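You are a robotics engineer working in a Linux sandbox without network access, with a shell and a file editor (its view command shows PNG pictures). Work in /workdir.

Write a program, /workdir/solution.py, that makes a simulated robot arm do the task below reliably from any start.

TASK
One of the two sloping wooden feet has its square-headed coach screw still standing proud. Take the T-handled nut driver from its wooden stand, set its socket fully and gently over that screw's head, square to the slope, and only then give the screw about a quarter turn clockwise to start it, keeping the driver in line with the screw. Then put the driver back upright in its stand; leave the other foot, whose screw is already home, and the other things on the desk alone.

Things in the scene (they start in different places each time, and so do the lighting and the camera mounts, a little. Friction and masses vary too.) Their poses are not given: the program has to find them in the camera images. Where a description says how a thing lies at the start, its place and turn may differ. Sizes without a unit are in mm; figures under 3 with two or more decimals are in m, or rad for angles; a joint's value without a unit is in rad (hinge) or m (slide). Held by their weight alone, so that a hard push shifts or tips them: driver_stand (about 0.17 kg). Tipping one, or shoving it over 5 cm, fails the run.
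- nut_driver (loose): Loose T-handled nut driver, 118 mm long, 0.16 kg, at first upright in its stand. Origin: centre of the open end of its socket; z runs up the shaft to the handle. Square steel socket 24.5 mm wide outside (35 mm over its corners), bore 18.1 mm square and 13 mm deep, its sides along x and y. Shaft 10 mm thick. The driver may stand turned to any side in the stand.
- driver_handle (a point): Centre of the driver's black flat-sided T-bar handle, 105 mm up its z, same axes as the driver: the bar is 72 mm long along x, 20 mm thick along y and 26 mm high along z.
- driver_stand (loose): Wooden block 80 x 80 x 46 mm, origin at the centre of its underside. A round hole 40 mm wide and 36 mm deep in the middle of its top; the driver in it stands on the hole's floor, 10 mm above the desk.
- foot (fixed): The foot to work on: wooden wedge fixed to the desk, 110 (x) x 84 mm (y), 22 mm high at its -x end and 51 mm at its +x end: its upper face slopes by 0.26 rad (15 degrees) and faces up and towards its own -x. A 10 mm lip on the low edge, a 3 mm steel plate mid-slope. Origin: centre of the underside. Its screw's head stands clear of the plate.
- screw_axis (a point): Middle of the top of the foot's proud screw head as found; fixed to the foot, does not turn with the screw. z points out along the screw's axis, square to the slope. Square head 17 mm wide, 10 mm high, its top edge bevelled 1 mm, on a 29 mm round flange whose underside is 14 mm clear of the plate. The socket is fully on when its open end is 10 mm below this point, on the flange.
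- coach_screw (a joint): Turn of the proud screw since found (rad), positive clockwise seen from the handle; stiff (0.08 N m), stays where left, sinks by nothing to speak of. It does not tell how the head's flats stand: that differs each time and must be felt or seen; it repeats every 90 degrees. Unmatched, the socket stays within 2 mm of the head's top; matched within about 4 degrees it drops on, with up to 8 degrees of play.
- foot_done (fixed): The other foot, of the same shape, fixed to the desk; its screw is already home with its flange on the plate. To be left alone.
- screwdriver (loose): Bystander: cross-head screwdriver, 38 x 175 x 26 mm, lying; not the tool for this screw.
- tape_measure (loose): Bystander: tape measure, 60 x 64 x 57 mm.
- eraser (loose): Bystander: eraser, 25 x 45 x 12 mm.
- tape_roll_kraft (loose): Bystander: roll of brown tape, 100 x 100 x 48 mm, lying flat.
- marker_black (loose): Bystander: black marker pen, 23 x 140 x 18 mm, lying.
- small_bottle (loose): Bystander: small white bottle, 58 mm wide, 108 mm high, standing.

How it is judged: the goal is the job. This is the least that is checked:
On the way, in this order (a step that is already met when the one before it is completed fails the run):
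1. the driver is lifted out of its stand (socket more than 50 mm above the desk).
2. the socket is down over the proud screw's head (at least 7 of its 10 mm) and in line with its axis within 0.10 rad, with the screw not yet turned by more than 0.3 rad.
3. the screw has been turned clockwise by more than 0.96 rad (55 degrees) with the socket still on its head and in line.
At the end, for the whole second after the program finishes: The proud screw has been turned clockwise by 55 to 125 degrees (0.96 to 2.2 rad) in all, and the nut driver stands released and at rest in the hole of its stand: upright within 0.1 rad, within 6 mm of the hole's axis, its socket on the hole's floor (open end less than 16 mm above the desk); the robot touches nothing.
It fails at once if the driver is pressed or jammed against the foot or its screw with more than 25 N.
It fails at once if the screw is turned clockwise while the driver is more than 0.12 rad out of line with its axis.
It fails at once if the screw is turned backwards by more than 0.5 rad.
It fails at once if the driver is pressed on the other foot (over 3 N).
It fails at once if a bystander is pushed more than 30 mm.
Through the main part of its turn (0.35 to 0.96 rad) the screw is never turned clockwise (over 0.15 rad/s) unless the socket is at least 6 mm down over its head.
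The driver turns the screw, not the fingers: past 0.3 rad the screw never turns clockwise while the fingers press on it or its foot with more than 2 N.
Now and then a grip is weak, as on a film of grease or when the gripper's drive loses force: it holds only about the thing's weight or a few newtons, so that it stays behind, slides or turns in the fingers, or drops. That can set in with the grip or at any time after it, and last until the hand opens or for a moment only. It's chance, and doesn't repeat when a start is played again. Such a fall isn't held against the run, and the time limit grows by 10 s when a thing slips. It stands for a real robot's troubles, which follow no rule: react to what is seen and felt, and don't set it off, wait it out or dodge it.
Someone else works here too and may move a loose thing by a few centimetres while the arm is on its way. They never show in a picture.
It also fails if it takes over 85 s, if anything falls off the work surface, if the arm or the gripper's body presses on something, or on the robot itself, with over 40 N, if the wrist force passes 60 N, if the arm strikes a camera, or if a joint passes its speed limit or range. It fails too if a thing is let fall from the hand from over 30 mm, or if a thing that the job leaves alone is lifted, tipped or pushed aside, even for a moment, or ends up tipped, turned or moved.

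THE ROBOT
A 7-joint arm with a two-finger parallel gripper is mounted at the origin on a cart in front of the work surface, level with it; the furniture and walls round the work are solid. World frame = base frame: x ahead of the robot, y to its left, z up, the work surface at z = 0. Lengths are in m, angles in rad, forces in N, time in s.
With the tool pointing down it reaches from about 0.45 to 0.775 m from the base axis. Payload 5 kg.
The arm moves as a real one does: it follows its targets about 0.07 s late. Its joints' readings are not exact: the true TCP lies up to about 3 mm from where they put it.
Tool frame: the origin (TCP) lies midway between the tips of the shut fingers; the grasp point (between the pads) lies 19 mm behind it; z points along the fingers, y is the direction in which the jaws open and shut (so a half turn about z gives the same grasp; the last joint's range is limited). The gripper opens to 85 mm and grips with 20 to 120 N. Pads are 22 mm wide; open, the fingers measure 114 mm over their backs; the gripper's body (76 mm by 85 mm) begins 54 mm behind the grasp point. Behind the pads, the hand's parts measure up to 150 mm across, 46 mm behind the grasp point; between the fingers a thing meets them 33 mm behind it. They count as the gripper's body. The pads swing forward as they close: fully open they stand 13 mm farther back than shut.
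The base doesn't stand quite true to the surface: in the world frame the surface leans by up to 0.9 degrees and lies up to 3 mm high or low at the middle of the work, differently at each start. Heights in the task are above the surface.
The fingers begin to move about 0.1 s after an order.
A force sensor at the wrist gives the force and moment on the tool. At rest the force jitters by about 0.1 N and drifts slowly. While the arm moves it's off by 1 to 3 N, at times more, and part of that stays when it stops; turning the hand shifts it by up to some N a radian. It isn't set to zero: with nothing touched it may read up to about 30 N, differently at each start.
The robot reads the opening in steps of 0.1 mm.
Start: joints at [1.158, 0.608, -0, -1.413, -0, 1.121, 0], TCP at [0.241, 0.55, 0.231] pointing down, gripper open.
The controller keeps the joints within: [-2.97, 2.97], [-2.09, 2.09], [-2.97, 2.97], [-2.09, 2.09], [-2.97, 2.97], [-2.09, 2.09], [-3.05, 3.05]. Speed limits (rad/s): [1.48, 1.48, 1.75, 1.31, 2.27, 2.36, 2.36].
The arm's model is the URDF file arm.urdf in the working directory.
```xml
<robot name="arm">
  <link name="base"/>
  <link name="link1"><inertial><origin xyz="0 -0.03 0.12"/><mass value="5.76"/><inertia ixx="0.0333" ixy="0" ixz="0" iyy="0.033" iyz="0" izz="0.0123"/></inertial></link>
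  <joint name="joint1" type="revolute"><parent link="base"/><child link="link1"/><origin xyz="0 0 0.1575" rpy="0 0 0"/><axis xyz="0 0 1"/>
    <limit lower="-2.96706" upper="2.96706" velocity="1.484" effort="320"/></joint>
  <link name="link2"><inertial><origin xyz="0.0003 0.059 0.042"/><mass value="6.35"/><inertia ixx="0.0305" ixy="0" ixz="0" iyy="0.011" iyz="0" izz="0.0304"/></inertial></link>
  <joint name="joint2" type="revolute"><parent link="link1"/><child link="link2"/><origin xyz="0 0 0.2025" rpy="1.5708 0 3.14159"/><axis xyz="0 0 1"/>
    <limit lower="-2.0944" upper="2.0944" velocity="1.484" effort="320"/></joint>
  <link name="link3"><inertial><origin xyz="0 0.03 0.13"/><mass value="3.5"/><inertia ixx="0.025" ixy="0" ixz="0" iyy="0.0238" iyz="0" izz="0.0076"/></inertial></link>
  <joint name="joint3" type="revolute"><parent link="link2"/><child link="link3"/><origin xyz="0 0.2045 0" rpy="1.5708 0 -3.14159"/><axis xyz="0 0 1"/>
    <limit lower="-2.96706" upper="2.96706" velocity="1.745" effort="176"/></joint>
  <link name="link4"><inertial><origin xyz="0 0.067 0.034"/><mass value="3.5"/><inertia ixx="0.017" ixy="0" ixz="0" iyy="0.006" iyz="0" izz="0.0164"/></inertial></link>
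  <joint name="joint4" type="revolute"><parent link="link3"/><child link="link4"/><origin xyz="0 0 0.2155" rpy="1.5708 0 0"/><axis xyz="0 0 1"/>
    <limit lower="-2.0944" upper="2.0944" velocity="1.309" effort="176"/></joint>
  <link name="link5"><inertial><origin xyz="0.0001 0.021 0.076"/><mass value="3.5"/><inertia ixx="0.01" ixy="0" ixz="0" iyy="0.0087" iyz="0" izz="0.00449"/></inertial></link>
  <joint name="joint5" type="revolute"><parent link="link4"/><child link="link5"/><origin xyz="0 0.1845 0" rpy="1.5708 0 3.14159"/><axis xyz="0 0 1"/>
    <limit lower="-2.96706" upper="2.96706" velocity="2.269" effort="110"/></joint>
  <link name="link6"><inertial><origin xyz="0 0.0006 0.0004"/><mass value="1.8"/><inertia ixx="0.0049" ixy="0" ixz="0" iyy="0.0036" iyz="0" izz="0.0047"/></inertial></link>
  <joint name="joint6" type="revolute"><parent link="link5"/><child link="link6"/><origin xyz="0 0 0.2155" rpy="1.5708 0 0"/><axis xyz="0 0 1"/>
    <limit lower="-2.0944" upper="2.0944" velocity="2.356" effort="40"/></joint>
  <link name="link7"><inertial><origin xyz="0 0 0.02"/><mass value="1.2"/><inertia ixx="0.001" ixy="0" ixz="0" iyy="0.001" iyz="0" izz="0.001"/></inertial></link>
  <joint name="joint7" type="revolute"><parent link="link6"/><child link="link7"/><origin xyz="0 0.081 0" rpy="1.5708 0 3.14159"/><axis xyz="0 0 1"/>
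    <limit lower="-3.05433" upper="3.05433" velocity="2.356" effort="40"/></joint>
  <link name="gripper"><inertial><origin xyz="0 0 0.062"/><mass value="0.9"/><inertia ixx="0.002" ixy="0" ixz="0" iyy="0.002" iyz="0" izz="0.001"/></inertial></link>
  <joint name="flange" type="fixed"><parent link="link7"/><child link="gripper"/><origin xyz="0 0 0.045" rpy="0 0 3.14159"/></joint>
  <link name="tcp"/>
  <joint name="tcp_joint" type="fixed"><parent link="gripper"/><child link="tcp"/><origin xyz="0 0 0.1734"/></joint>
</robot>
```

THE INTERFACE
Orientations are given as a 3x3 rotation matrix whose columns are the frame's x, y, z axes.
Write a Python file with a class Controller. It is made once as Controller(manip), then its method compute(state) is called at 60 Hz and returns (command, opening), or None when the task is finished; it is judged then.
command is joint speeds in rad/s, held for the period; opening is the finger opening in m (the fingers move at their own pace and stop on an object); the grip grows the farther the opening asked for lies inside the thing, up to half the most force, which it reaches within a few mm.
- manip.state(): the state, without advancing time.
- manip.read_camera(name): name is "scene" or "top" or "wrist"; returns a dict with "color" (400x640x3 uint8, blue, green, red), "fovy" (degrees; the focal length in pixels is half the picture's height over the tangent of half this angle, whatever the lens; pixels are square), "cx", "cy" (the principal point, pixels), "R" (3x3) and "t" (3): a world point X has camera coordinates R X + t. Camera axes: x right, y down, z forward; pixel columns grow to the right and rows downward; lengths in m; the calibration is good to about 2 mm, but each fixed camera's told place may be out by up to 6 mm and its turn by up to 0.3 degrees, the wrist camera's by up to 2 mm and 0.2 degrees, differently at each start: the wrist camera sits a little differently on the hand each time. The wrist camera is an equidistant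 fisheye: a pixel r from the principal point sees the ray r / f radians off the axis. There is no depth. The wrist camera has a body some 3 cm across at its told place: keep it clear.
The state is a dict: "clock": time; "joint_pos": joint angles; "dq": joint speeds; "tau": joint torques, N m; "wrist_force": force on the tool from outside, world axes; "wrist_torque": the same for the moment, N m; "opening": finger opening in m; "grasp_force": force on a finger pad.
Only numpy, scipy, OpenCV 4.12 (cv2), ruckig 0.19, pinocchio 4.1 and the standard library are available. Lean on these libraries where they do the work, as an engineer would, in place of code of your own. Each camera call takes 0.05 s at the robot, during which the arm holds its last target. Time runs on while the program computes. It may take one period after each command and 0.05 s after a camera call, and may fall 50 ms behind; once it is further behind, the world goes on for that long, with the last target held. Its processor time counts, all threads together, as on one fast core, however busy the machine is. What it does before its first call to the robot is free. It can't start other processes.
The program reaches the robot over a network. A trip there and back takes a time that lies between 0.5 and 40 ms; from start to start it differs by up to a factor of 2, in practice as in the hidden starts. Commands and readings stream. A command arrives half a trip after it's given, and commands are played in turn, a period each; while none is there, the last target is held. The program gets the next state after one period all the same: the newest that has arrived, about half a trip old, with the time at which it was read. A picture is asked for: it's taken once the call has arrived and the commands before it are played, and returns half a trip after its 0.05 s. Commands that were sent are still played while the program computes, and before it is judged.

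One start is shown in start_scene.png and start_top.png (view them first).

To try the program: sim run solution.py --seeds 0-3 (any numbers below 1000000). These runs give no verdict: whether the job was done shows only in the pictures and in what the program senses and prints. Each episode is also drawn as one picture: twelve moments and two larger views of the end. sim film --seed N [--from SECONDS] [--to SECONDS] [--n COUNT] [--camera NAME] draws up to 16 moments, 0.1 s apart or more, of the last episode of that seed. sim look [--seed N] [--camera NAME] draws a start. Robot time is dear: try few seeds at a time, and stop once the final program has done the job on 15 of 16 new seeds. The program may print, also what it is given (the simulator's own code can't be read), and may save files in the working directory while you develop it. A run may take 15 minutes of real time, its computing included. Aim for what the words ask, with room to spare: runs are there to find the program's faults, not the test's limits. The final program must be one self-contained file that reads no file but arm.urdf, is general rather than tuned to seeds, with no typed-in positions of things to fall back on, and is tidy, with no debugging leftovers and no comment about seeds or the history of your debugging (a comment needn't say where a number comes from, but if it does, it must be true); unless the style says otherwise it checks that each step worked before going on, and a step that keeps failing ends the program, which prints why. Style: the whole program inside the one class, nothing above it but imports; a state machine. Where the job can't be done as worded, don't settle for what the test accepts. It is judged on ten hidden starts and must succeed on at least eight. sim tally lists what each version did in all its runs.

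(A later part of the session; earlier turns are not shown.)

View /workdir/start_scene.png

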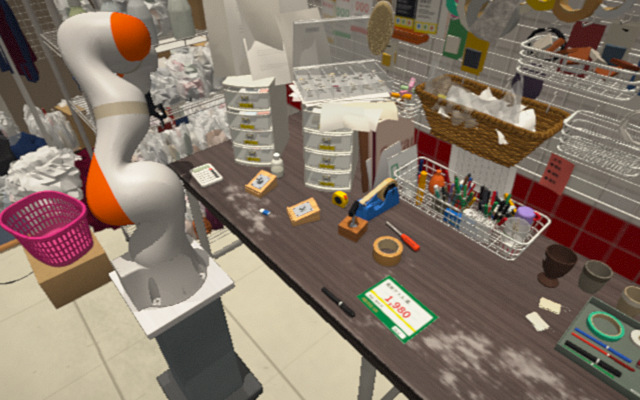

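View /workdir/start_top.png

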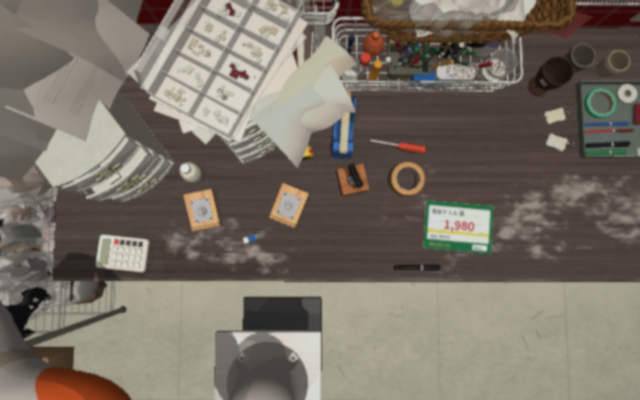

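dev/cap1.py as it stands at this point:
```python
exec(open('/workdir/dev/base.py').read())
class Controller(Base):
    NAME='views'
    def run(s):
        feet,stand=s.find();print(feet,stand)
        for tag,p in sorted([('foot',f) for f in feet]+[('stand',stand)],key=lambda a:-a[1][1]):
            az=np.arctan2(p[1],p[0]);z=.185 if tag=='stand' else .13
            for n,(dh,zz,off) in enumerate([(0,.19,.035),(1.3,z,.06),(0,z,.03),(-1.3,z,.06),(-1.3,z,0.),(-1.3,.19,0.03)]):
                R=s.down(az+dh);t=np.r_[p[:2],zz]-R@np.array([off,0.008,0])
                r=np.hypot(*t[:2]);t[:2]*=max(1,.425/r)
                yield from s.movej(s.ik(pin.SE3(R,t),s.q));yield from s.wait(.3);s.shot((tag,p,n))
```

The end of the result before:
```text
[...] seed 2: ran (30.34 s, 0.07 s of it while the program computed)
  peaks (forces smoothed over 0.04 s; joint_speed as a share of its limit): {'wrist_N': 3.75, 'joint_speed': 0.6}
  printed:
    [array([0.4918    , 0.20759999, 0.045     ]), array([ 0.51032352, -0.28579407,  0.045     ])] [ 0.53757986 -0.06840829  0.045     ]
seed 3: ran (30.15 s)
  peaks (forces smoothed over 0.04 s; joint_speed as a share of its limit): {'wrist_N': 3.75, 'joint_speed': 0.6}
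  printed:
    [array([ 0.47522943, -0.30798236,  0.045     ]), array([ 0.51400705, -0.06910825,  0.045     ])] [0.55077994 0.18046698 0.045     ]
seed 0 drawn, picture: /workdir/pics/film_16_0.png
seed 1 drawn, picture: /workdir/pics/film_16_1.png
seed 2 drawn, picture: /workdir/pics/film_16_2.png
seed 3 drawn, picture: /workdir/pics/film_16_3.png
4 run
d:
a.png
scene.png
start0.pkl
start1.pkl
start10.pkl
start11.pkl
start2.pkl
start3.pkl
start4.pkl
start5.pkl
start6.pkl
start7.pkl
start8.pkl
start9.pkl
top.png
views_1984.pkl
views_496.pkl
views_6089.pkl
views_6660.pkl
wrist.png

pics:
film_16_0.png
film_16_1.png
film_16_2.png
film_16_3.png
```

```bash
cd /workdir; cat > dev/m4.py <<'E'
import pickle,cv2,numpy as np,glob
fs=sorted(glob.glob('d/views_*'))
def grid(ims,n): return np.vstack([np.hstack(ims[i:i+n]) for i in range(0,len(ims),n)])
S,L=pickle.load(open(fs[0],'rb'))
cv2.imwrite('d/a.png',grid([c['color'] for c in S[1:] if c['tag'][2] in(1,2,4)],3))
ims=[]
for f in fs:
    S,L=pickle.load(open(f,'rb'))
    ims+=[cv2.resize(c['color'][20:260,180:420],None,fx=2,fy=2,interpolation=cv2.INTER_CUBIC) for c in S[1:] if c['tag'][2]==2]
cv2.imwrite('d/b.png',grid(ims,4))
for c in S[1:7]: print((c['q']-c['qc']).round(5))
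E
python dev/m4.py
```

View /workdir/d/a.png

View /workdir/d/b.png

View /workdir/pics/film_16_2.png

```text
[ 0.  0. -0. -0. -0.  0. -0.]
[ 0. -0. -0.  0. -0.  0. -0.]
[ 0.  0. -0. -0. -0.  0. -0.]
[ 0.  0. -0. -0. -0.  0. -0.]
[-0. -0.  0. -0.  0.  0. -0.]
[ 0.  0. -0. -0. -0.  0. -0.]
```

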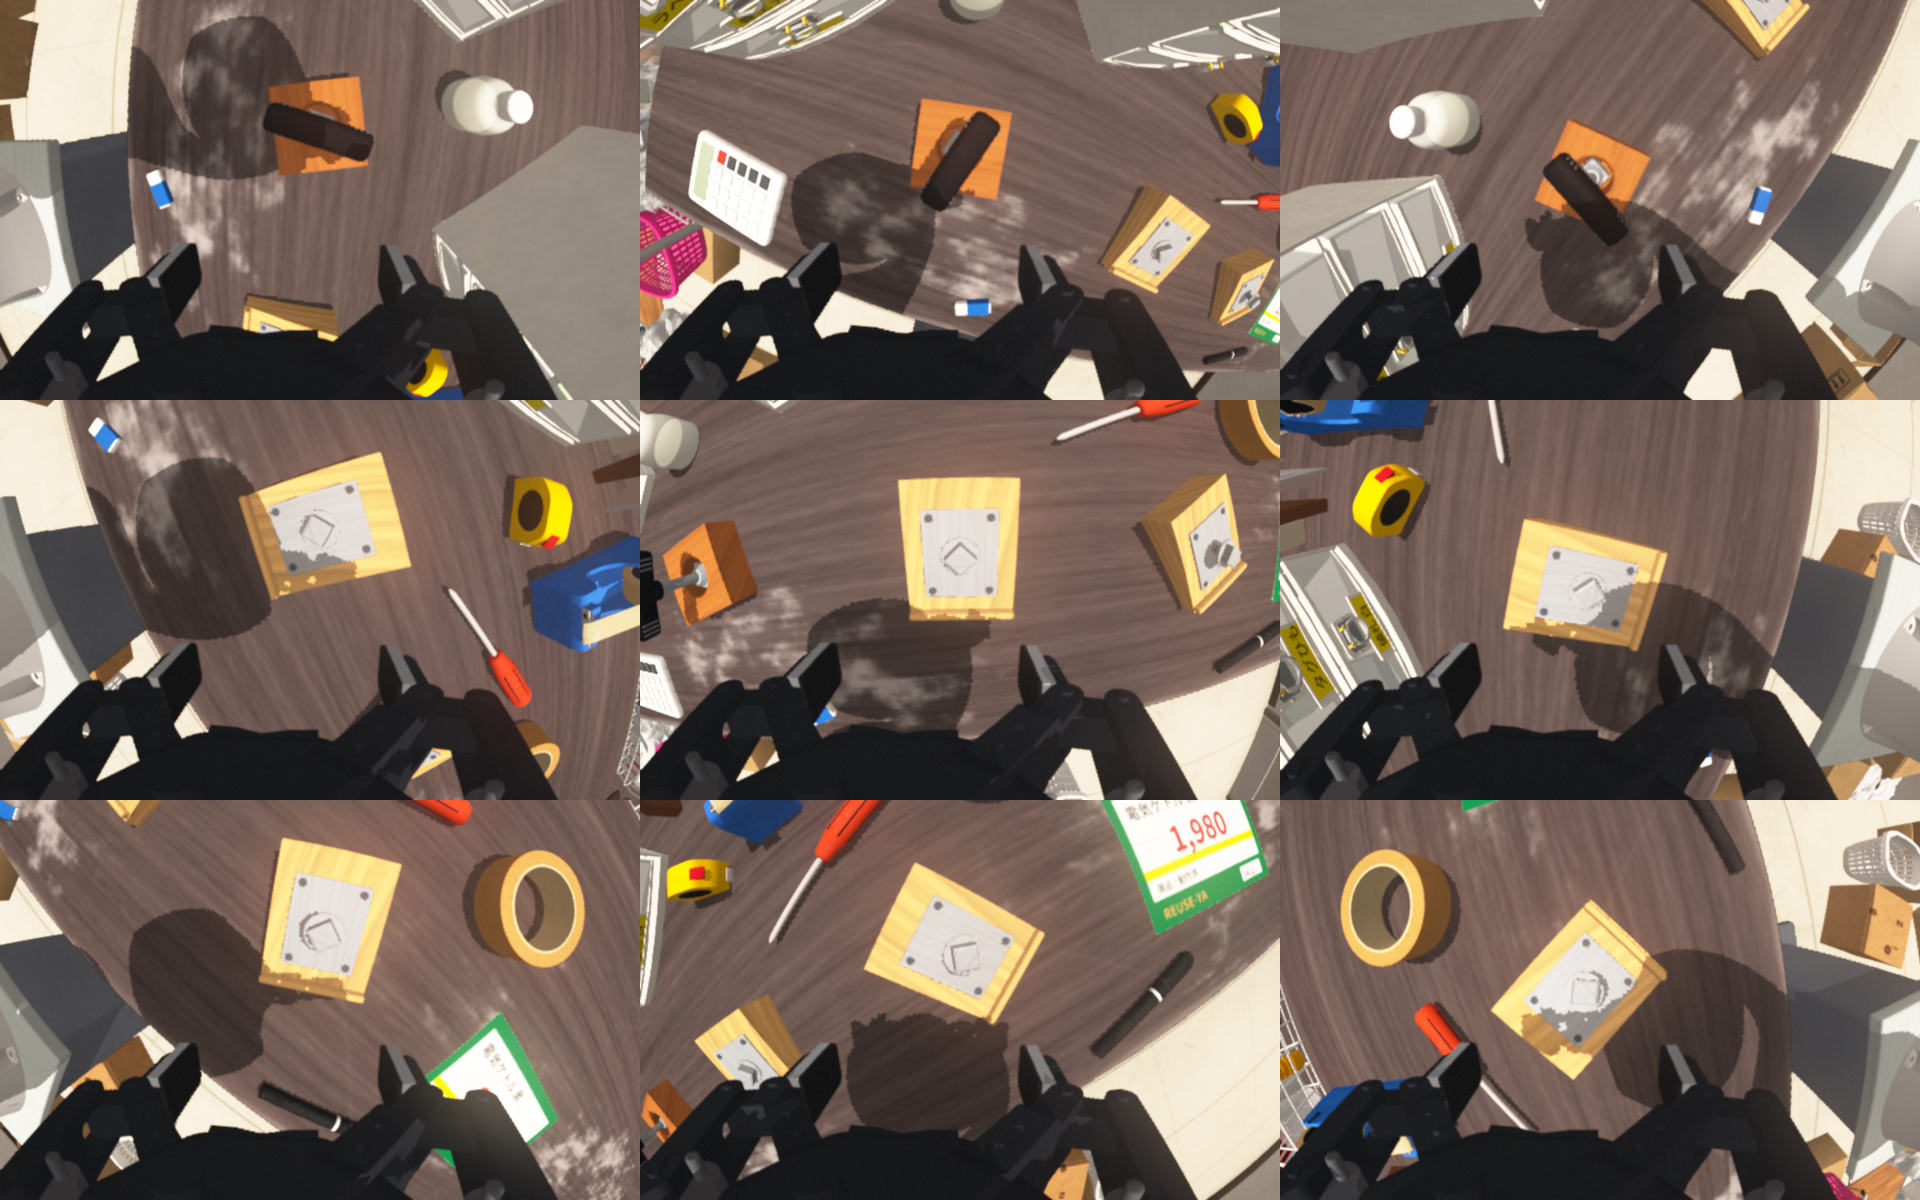

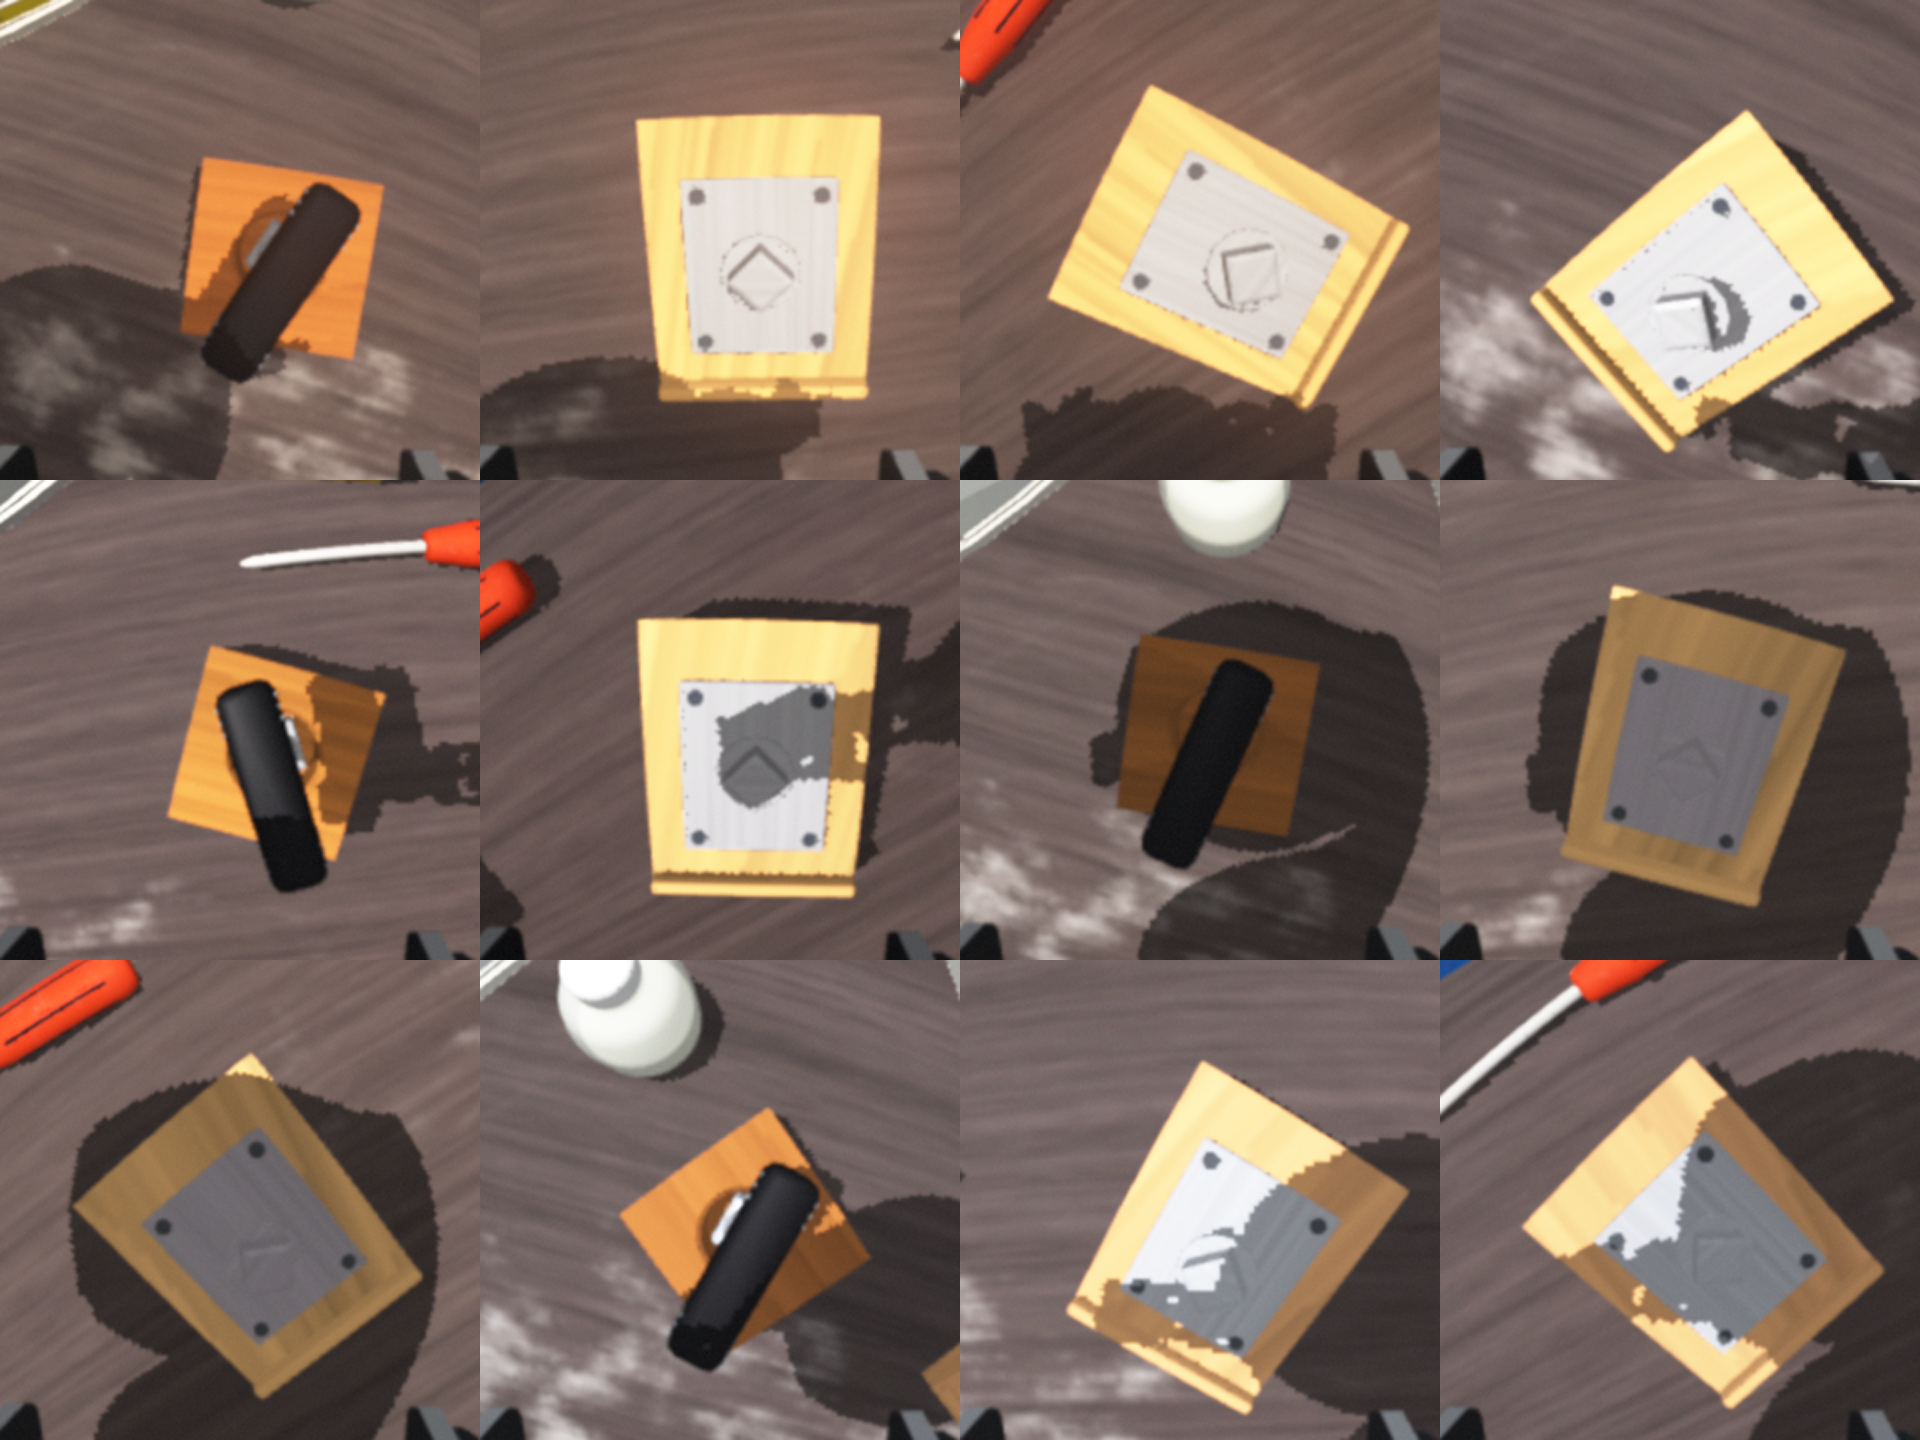

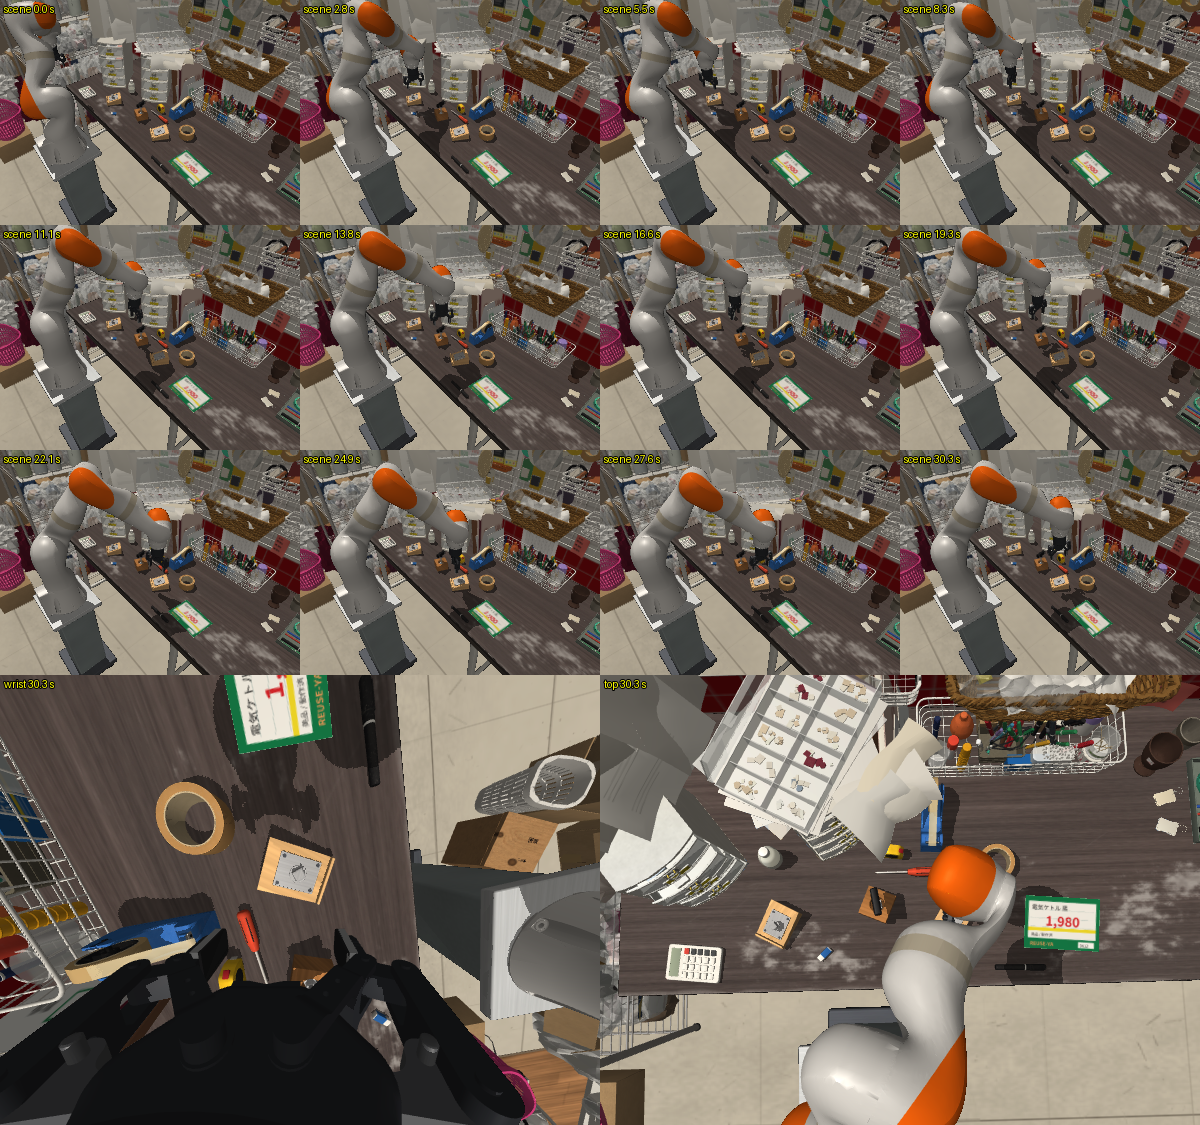

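```bash
cd /workdir; python -c "import matplotlib" ; cat > dev/plot.py <<'E'
import numpy as np,cv2
def plot(panels,t,fn,W=1700,H=190,marks=()):
    out=[]
    for name,Y in panels:
        Y=np.array(Y,float).reshape(len(t),-1);im=np.full((H,W,3),255,'u1');lo,hi=np.nanmin(Y),np.nanmax(Y);hi+=1e-9
        X=70+(t-t[0])/(t[-1]-t[0])*(W-80)
        for v in np.linspace(lo,hi,5):
            y=int(H-12-(v-lo)/(hi-lo)*(H-30));cv2.line(im,(70,y),(W,y),(225,)*3);cv2.putText(im,f'{v:.4g}',(2,y+4),0,.4,(0,0,0))
        for s in np.arange(np.ceil(t[0]),t[-1],max(1,int((t[-1]-t[0])/25))):
            x=int(np.interp(s,t,X));cv2.line(im,(x,0),(x,H),(225,)*3);cv2.putText(im,f'{s:.0f}',(x,H-1),0,.35,(0,0,0))
        for s,l in marks:
            if t[0]<=s<=t[-1]:x=int(np.interp(s,t,X));cv2.line(im,(x,0),(x,H),(200,0,200));cv2.putText(im,l,(x,24),0,.4,(200,0,200))
        for y,c in zip(Y.T,[(0,0,255),(0,160,0),(255,0,0),(0,0,0)]):
            cv2.polylines(im,[np.c_[X,H-12-(y-lo)/(hi-lo)*(H-30)].astype('i4')],False,c,1,cv2.LINE_AA)
        cv2.putText(im,name,(75,12),0,.5,(0,0,0));out.append(im)
    cv2.imwrite(fn,np.vstack(out))
E
cat > dev/m5.py <<'E'
exec(open('dev/base.py').read());exec(open('dev/plot.py').read());import glob
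b=Base(None);P=[]
for f in sorted(glob.glob('d/views_*'))[:3]:
    S,L=pickle.load(open(f,'rb'));L=L[:1700];t=np.array([l[0]['clock'] for l in L])
    F=np.array([l[0]['wrist_force'] for l in L]);M=np.array([l[0]['wrist_torque'] for l in L]);R=np.array([b.fk(l[0]['joint_pos']).rotation for l in L])
    P+=[('Fw',F-F[0]),('Mw',M-M[0])]
    print(F[0],M[0],np.diff(t)[:20].round(3))
P+=[('q7',[l[0]['joint_pos'][[0,6]] for l in L])]
plot(P,t,'d/a.png')
E
python dev/m5.py
```

View /workdir/d/a.png

```text
[  1.98401242 -12.24827799  -5.60772831] [-0.12995347  0.04107726 -0.15496484] [0.067 0.017 0.017 0.017 0.017 0.017 0.017 0.017 0.017 0.017 0.017 0.017
 0.017 0.017 0.017 0.017 0.017 0.017 0.017 0.017]
[ -0.49637259  -4.77434037 -18.6396436 ] [ 0.18001482  0.24966648 -0.07027797] [0.075 0.017 0.017 0.017 0.017 0.017 0.017 0.017 0.017 0.017 0.017 0.017
 0.017 0.017 0.017 0.017 0.017 0.017 0.017 0.017]
[ 6.08914451 -0.09841961  0.42423623] [-0.00118092 -0.08378164 -0.04681076] [0.067 0.017 0.017 0.017 0.017 0.017 0.017 0.017 0.017 0.017 0.017 0.017
 0.017 0.017 0.017 0.017 0.017 0.017 0.017 0.017]
Traceback (most recent call last):
  File "<string>", line 1, in <module>
    import matplotlib
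ModuleNotFoundError: No module named 'matplotlib'
Traceback (most recent call last):
  File "/workdir/dev/m5.py", line 9, in <module>
    plot(P,t,'d/a.png')
    ~~~~^^^^^^^^^^^^^^^
  File "<string>", line 5, in plot
ValueError: cannot reshape array of size 5019 into shape (1670,newaxis)
```

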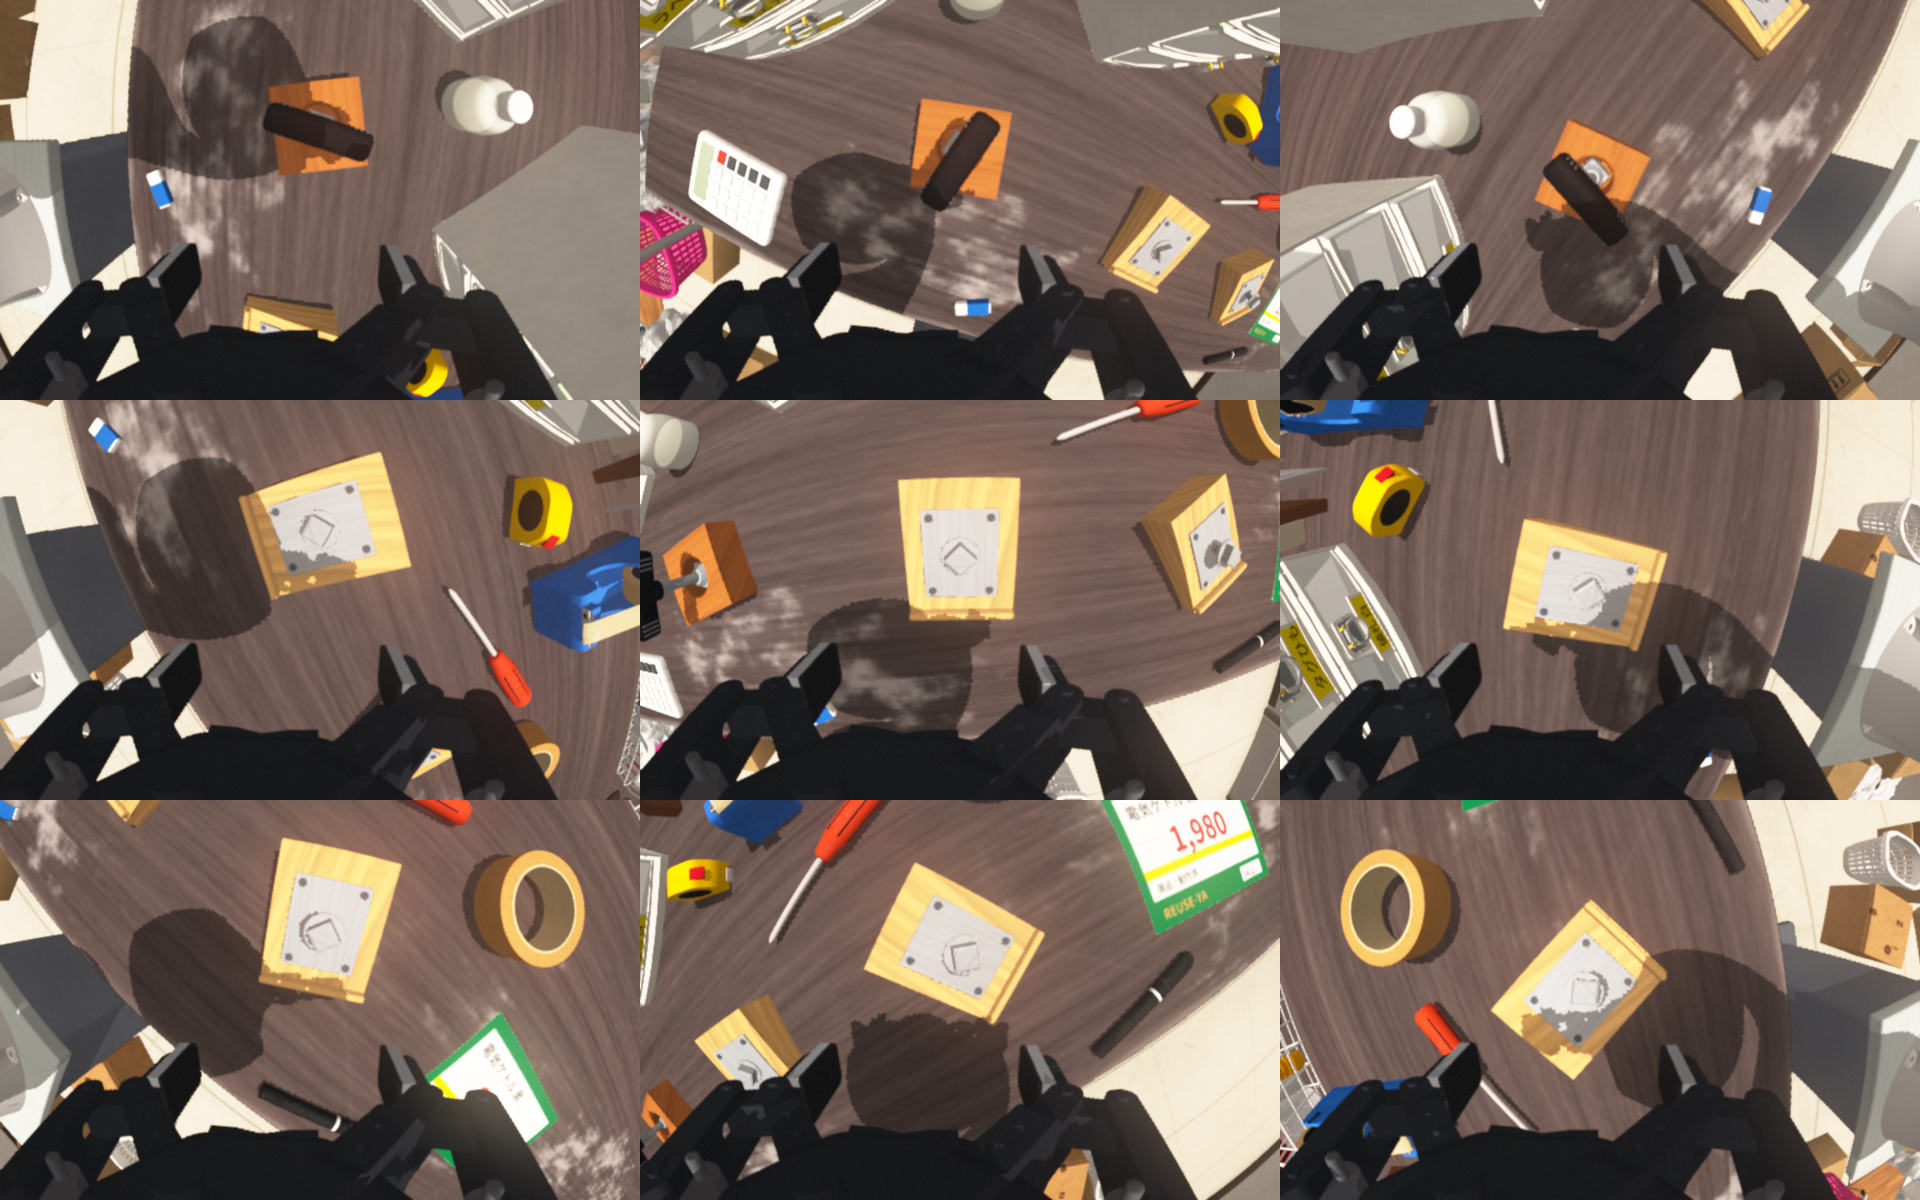

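```bash
cd /workdir; sed -i 's/L\[:1700\]/L[:1100]/' dev/m5.py; python dev/m5.py >/dev/null
```

View /workdir/d/a.png

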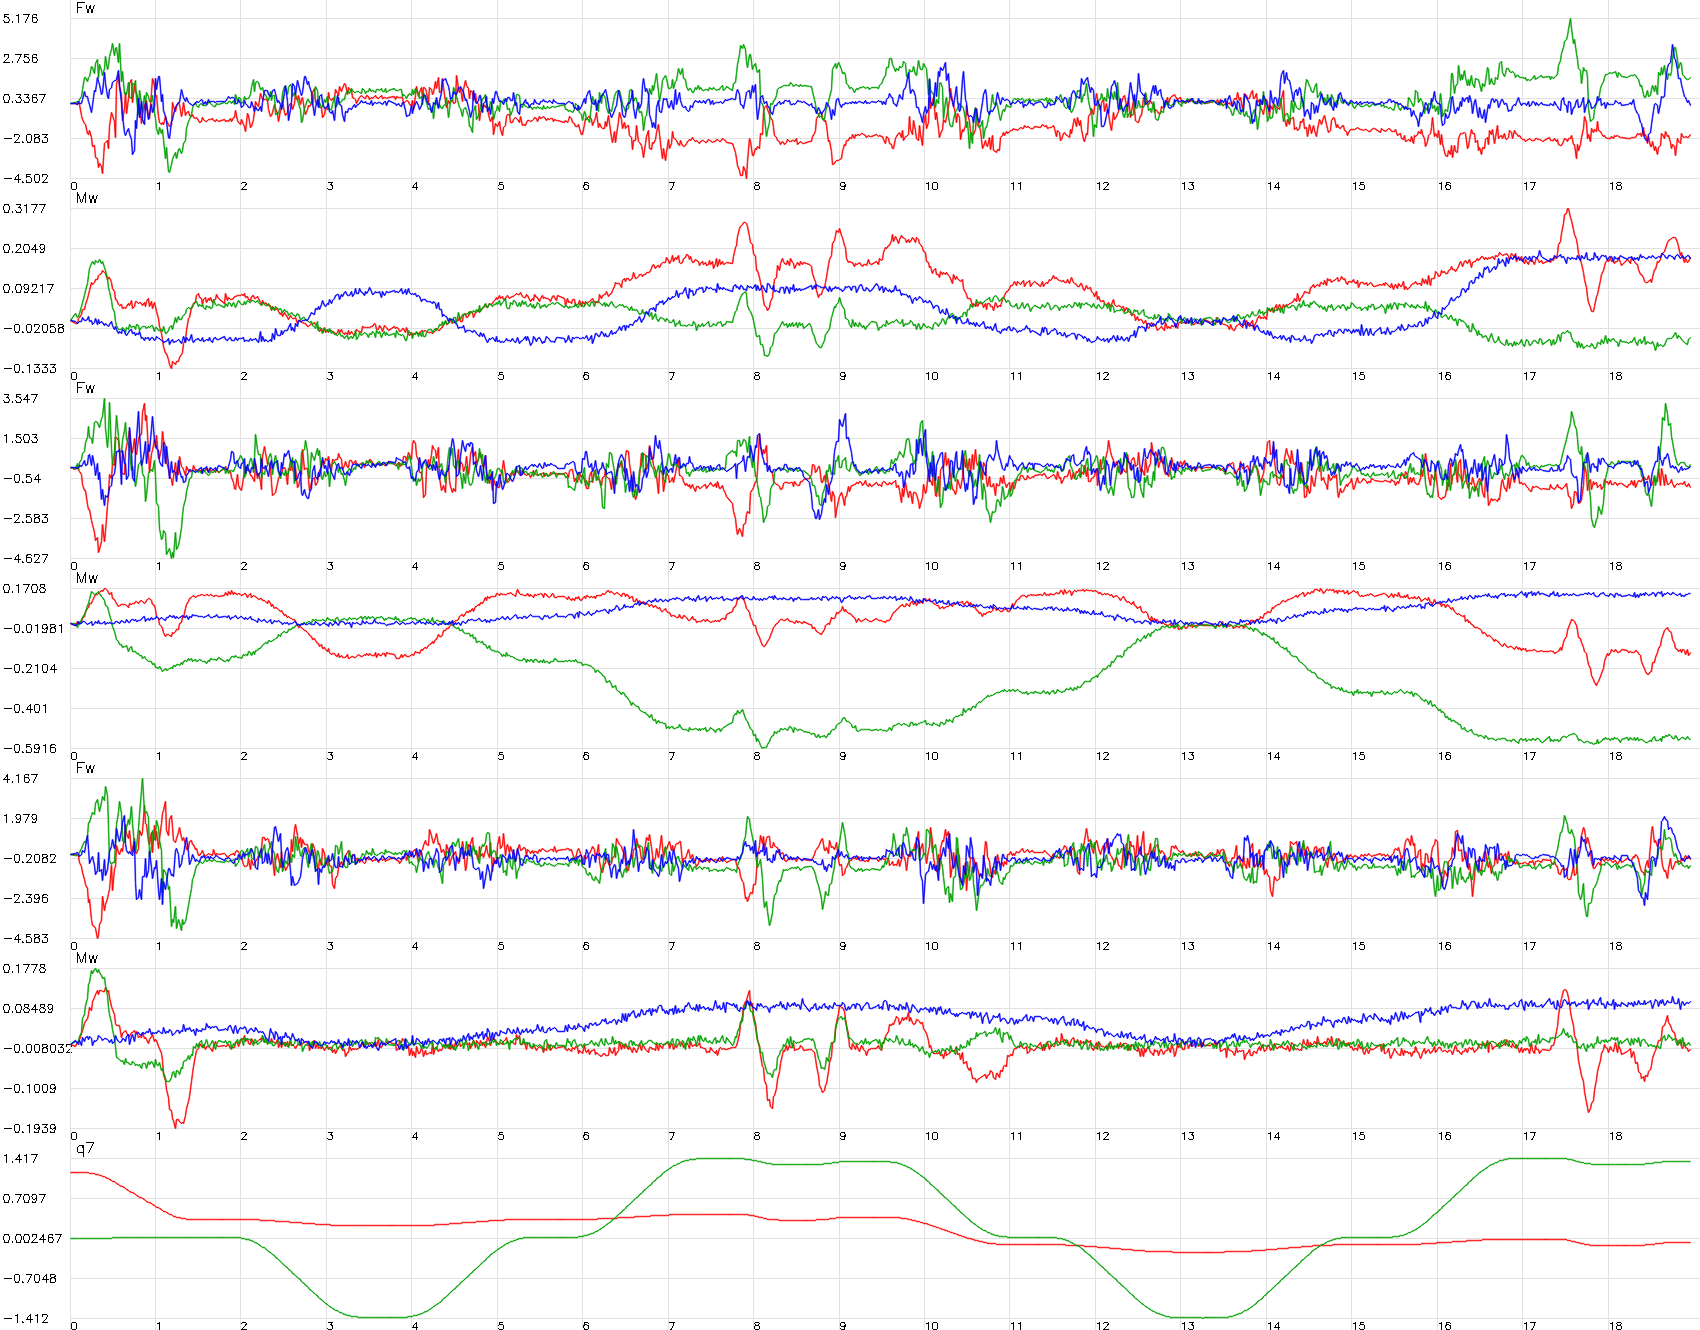

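```bash
cd /workdir; cat > dev/g.py <<'E'
exec(open('dev/base.py').read());import glob
from scipy.optimize import least_squares
np.set_printoptions(suppress=True,linewidth=200,precision=3)
b=Base(None)
def grid(ims,n):
    ims=ims+[ims[0]*0]*(-len(ims)%n);return np.vstack([np.hstack(ims[i:i+n]) for i in range(0,len(ims),n)])
def proj(c,P,d=np.zeros(6)):
    X=P@c['R'].T+c['t'];X=X@Rot.from_rotvec(d[3:]).as_matrix().T+d[:3]
    r=np.hypot(X[...,0],X[...,1]);k=200/np.tan(np.radians(c['fovy']/2))*np.arctan2(r,X[...,2])/r
    return np.stack([X[...,0]*k+c['cx'],X[...,1]*k+c['cy']],-1)
def rect(c,R,t,h,s,d=np.zeros(6),z=0):
    g=np.arange(-h,h+s/2,s);X,Y=np.meshgrid(g,g);uv=proj(c,np.stack([X,Y,0*X+z],-1)@R.T+t,d).astype('f4')
    return cv2.remap(c['color'],uv[...,0],uv[...,1],cv2.INTER_CUBIC),g
E
cat > dev/m6.py <<'E'
exec(open('dev/g.py').read())
ims=[];OUT=[]
for f in sorted(glob.glob('d/views_*')):
    S,L=pickle.load(open(f,'rb'));S=[c for c in S[1:] if c['tag'][0]=='foot']
    for V in (S[:6],S[6:]):
        p=V[0]['tag'][1].copy();p[2]=.038
        im,g=rect(V[2],np.eye(3),p,.09,.001);a=im.astype('f4');w=(a[...,2]-a[...,0])/(a[...,2]+a[...,0]+5)
        cc=max(cv2.findContours((w>.2).astype('u1'),0,1)[0],key=cv2.contourArea);(u,v),(A,B),an=cv2.minAreaRect(cc)
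        yaw=np.radians(an if A>B else an-90);yaw=(yaw+np.pi/2)%np.pi-np.pi/2
        x0=np.r_[p[0]-.09+u/1000,p[1]-.09+v/1000,.04,0,0,yaw,np.zeros(6),.028,.021]
        RR=lambda x:Rot.from_euler('xyz',x[3:6]).as_matrix()@Rot.from_euler('y',-np.radians(15)).as_matrix()
        D=lambda x:np.array([[1,1,0],[1,-1,0],[-1,-1,0],[-1,1,0]])*np.r_[x[12:14],0]@RR(x).T+x[:3]
        obs=[]
        for c in V:
            gr=np.log(c['color'][...,2].astype('f4')+3);bh=cv2.morphologyEx(gr,cv2.MORPH_BLACKHAT,cv2.getStructuringElement(2,(13,13)));sm=cv2.GaussianBlur(bh,(0,0),2);o=[]
            for u,v in proj(c,D(x0)).round().astype(int):
                j,i=np.unravel_index(sm[v-8:v+9,u-8:u+9].argmax(),(17,17));u+=i-8;v+=j-8
                W=bh[v-6:v+7,u-6:u+7];W=np.clip(W/W.max()-.3,0,.4);yy,xx=np.mgrid[-6:7,-6:7];o.append([u+(W*xx).sum()/W.sum(),v+(W*yy).sum()/W.sum()])
            obs.append(o)
        obs=np.array(obs)
        r=least_squares(lambda x:np.r_[(np.array([proj(c,D(x),x[6:12]) for c in V])-obs).ravel(),x[6:9]/.0012*.2,x[9:12]/.002*.2],x0,loss='cauchy',f_scale=.4,x_scale=.001)
        x=r.x;print(x[:3]*1e3,np.degrees(x[3:6]),x[6:9]*1e3,np.degrees(x[9:12]),x[12:]*1e3,np.median(abs(r.fun)).round(2))
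        OUT.append((V,RR(x),x[:3],x[6:12]))
        ims.append(np.mean([rect(c,RR(x),x[:3],.07,.0002,x[6:12],-.003)[0] for c in V],0).astype('u1'))
pickle.dump(OUT,open('d/ba.pkl','wb'))
cv2.imwrite('d/a.png',grid(ims[:4],2))
E
python dev/m6.py
```

View /workdir/d/a.png

```text
[504.287 -68.361  39.689] [-0.084  0.7   -6.315] [-0.498  0.184  0.049] [-0.062 -0.029 -0.087] [29.222 22.137] 0.1
[ 489.807 -305.826   40.987] [ 0.328  0.384 30.739] [-0.696 -0.065 -0.018] [-0.084  0.003 -0.045] [29.035 22.083] 0.06
[486.304 208.337  41.623] [  0.749   1.067 -28.019] [1.111 1.155 0.26 ] [0.041 0.038 0.008] [29.058 22.157] 0.07
[ 506.436 -287.21    36.969] [  0.279   0.029 -30.631] [1.113 0.655 0.167] [-0.059  0.031 -0.004] [29.151 22.116] 0.08
[514.319 -63.119  37.406] [  0.619  -1.034 -23.424] [ 1.004 -0.73  -0.181] [-0.06  -0.069 -0.124] [29.245 22.144] 0.08
[ 475.562 -305.137   36.172] [ 0.201 -0.826  5.648] [ 0.826 -0.734 -0.183] [-0.064 -0.03  -0.098] [29.144 22.155] 0.08
[503.504 -13.864  43.558] [  0.221   0.923 -33.208] [1.551 0.668 0.173] [ 0.004 -0.102 -0.113] [29.106 22.101] 0.1
[ 519.214 -276.674   41.736] [ 0.419 -0.48  15.878] [1.597 0.259 0.073] [-0.079 -0.123 -0.103] [29.144 22.1  ] 0.1
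```

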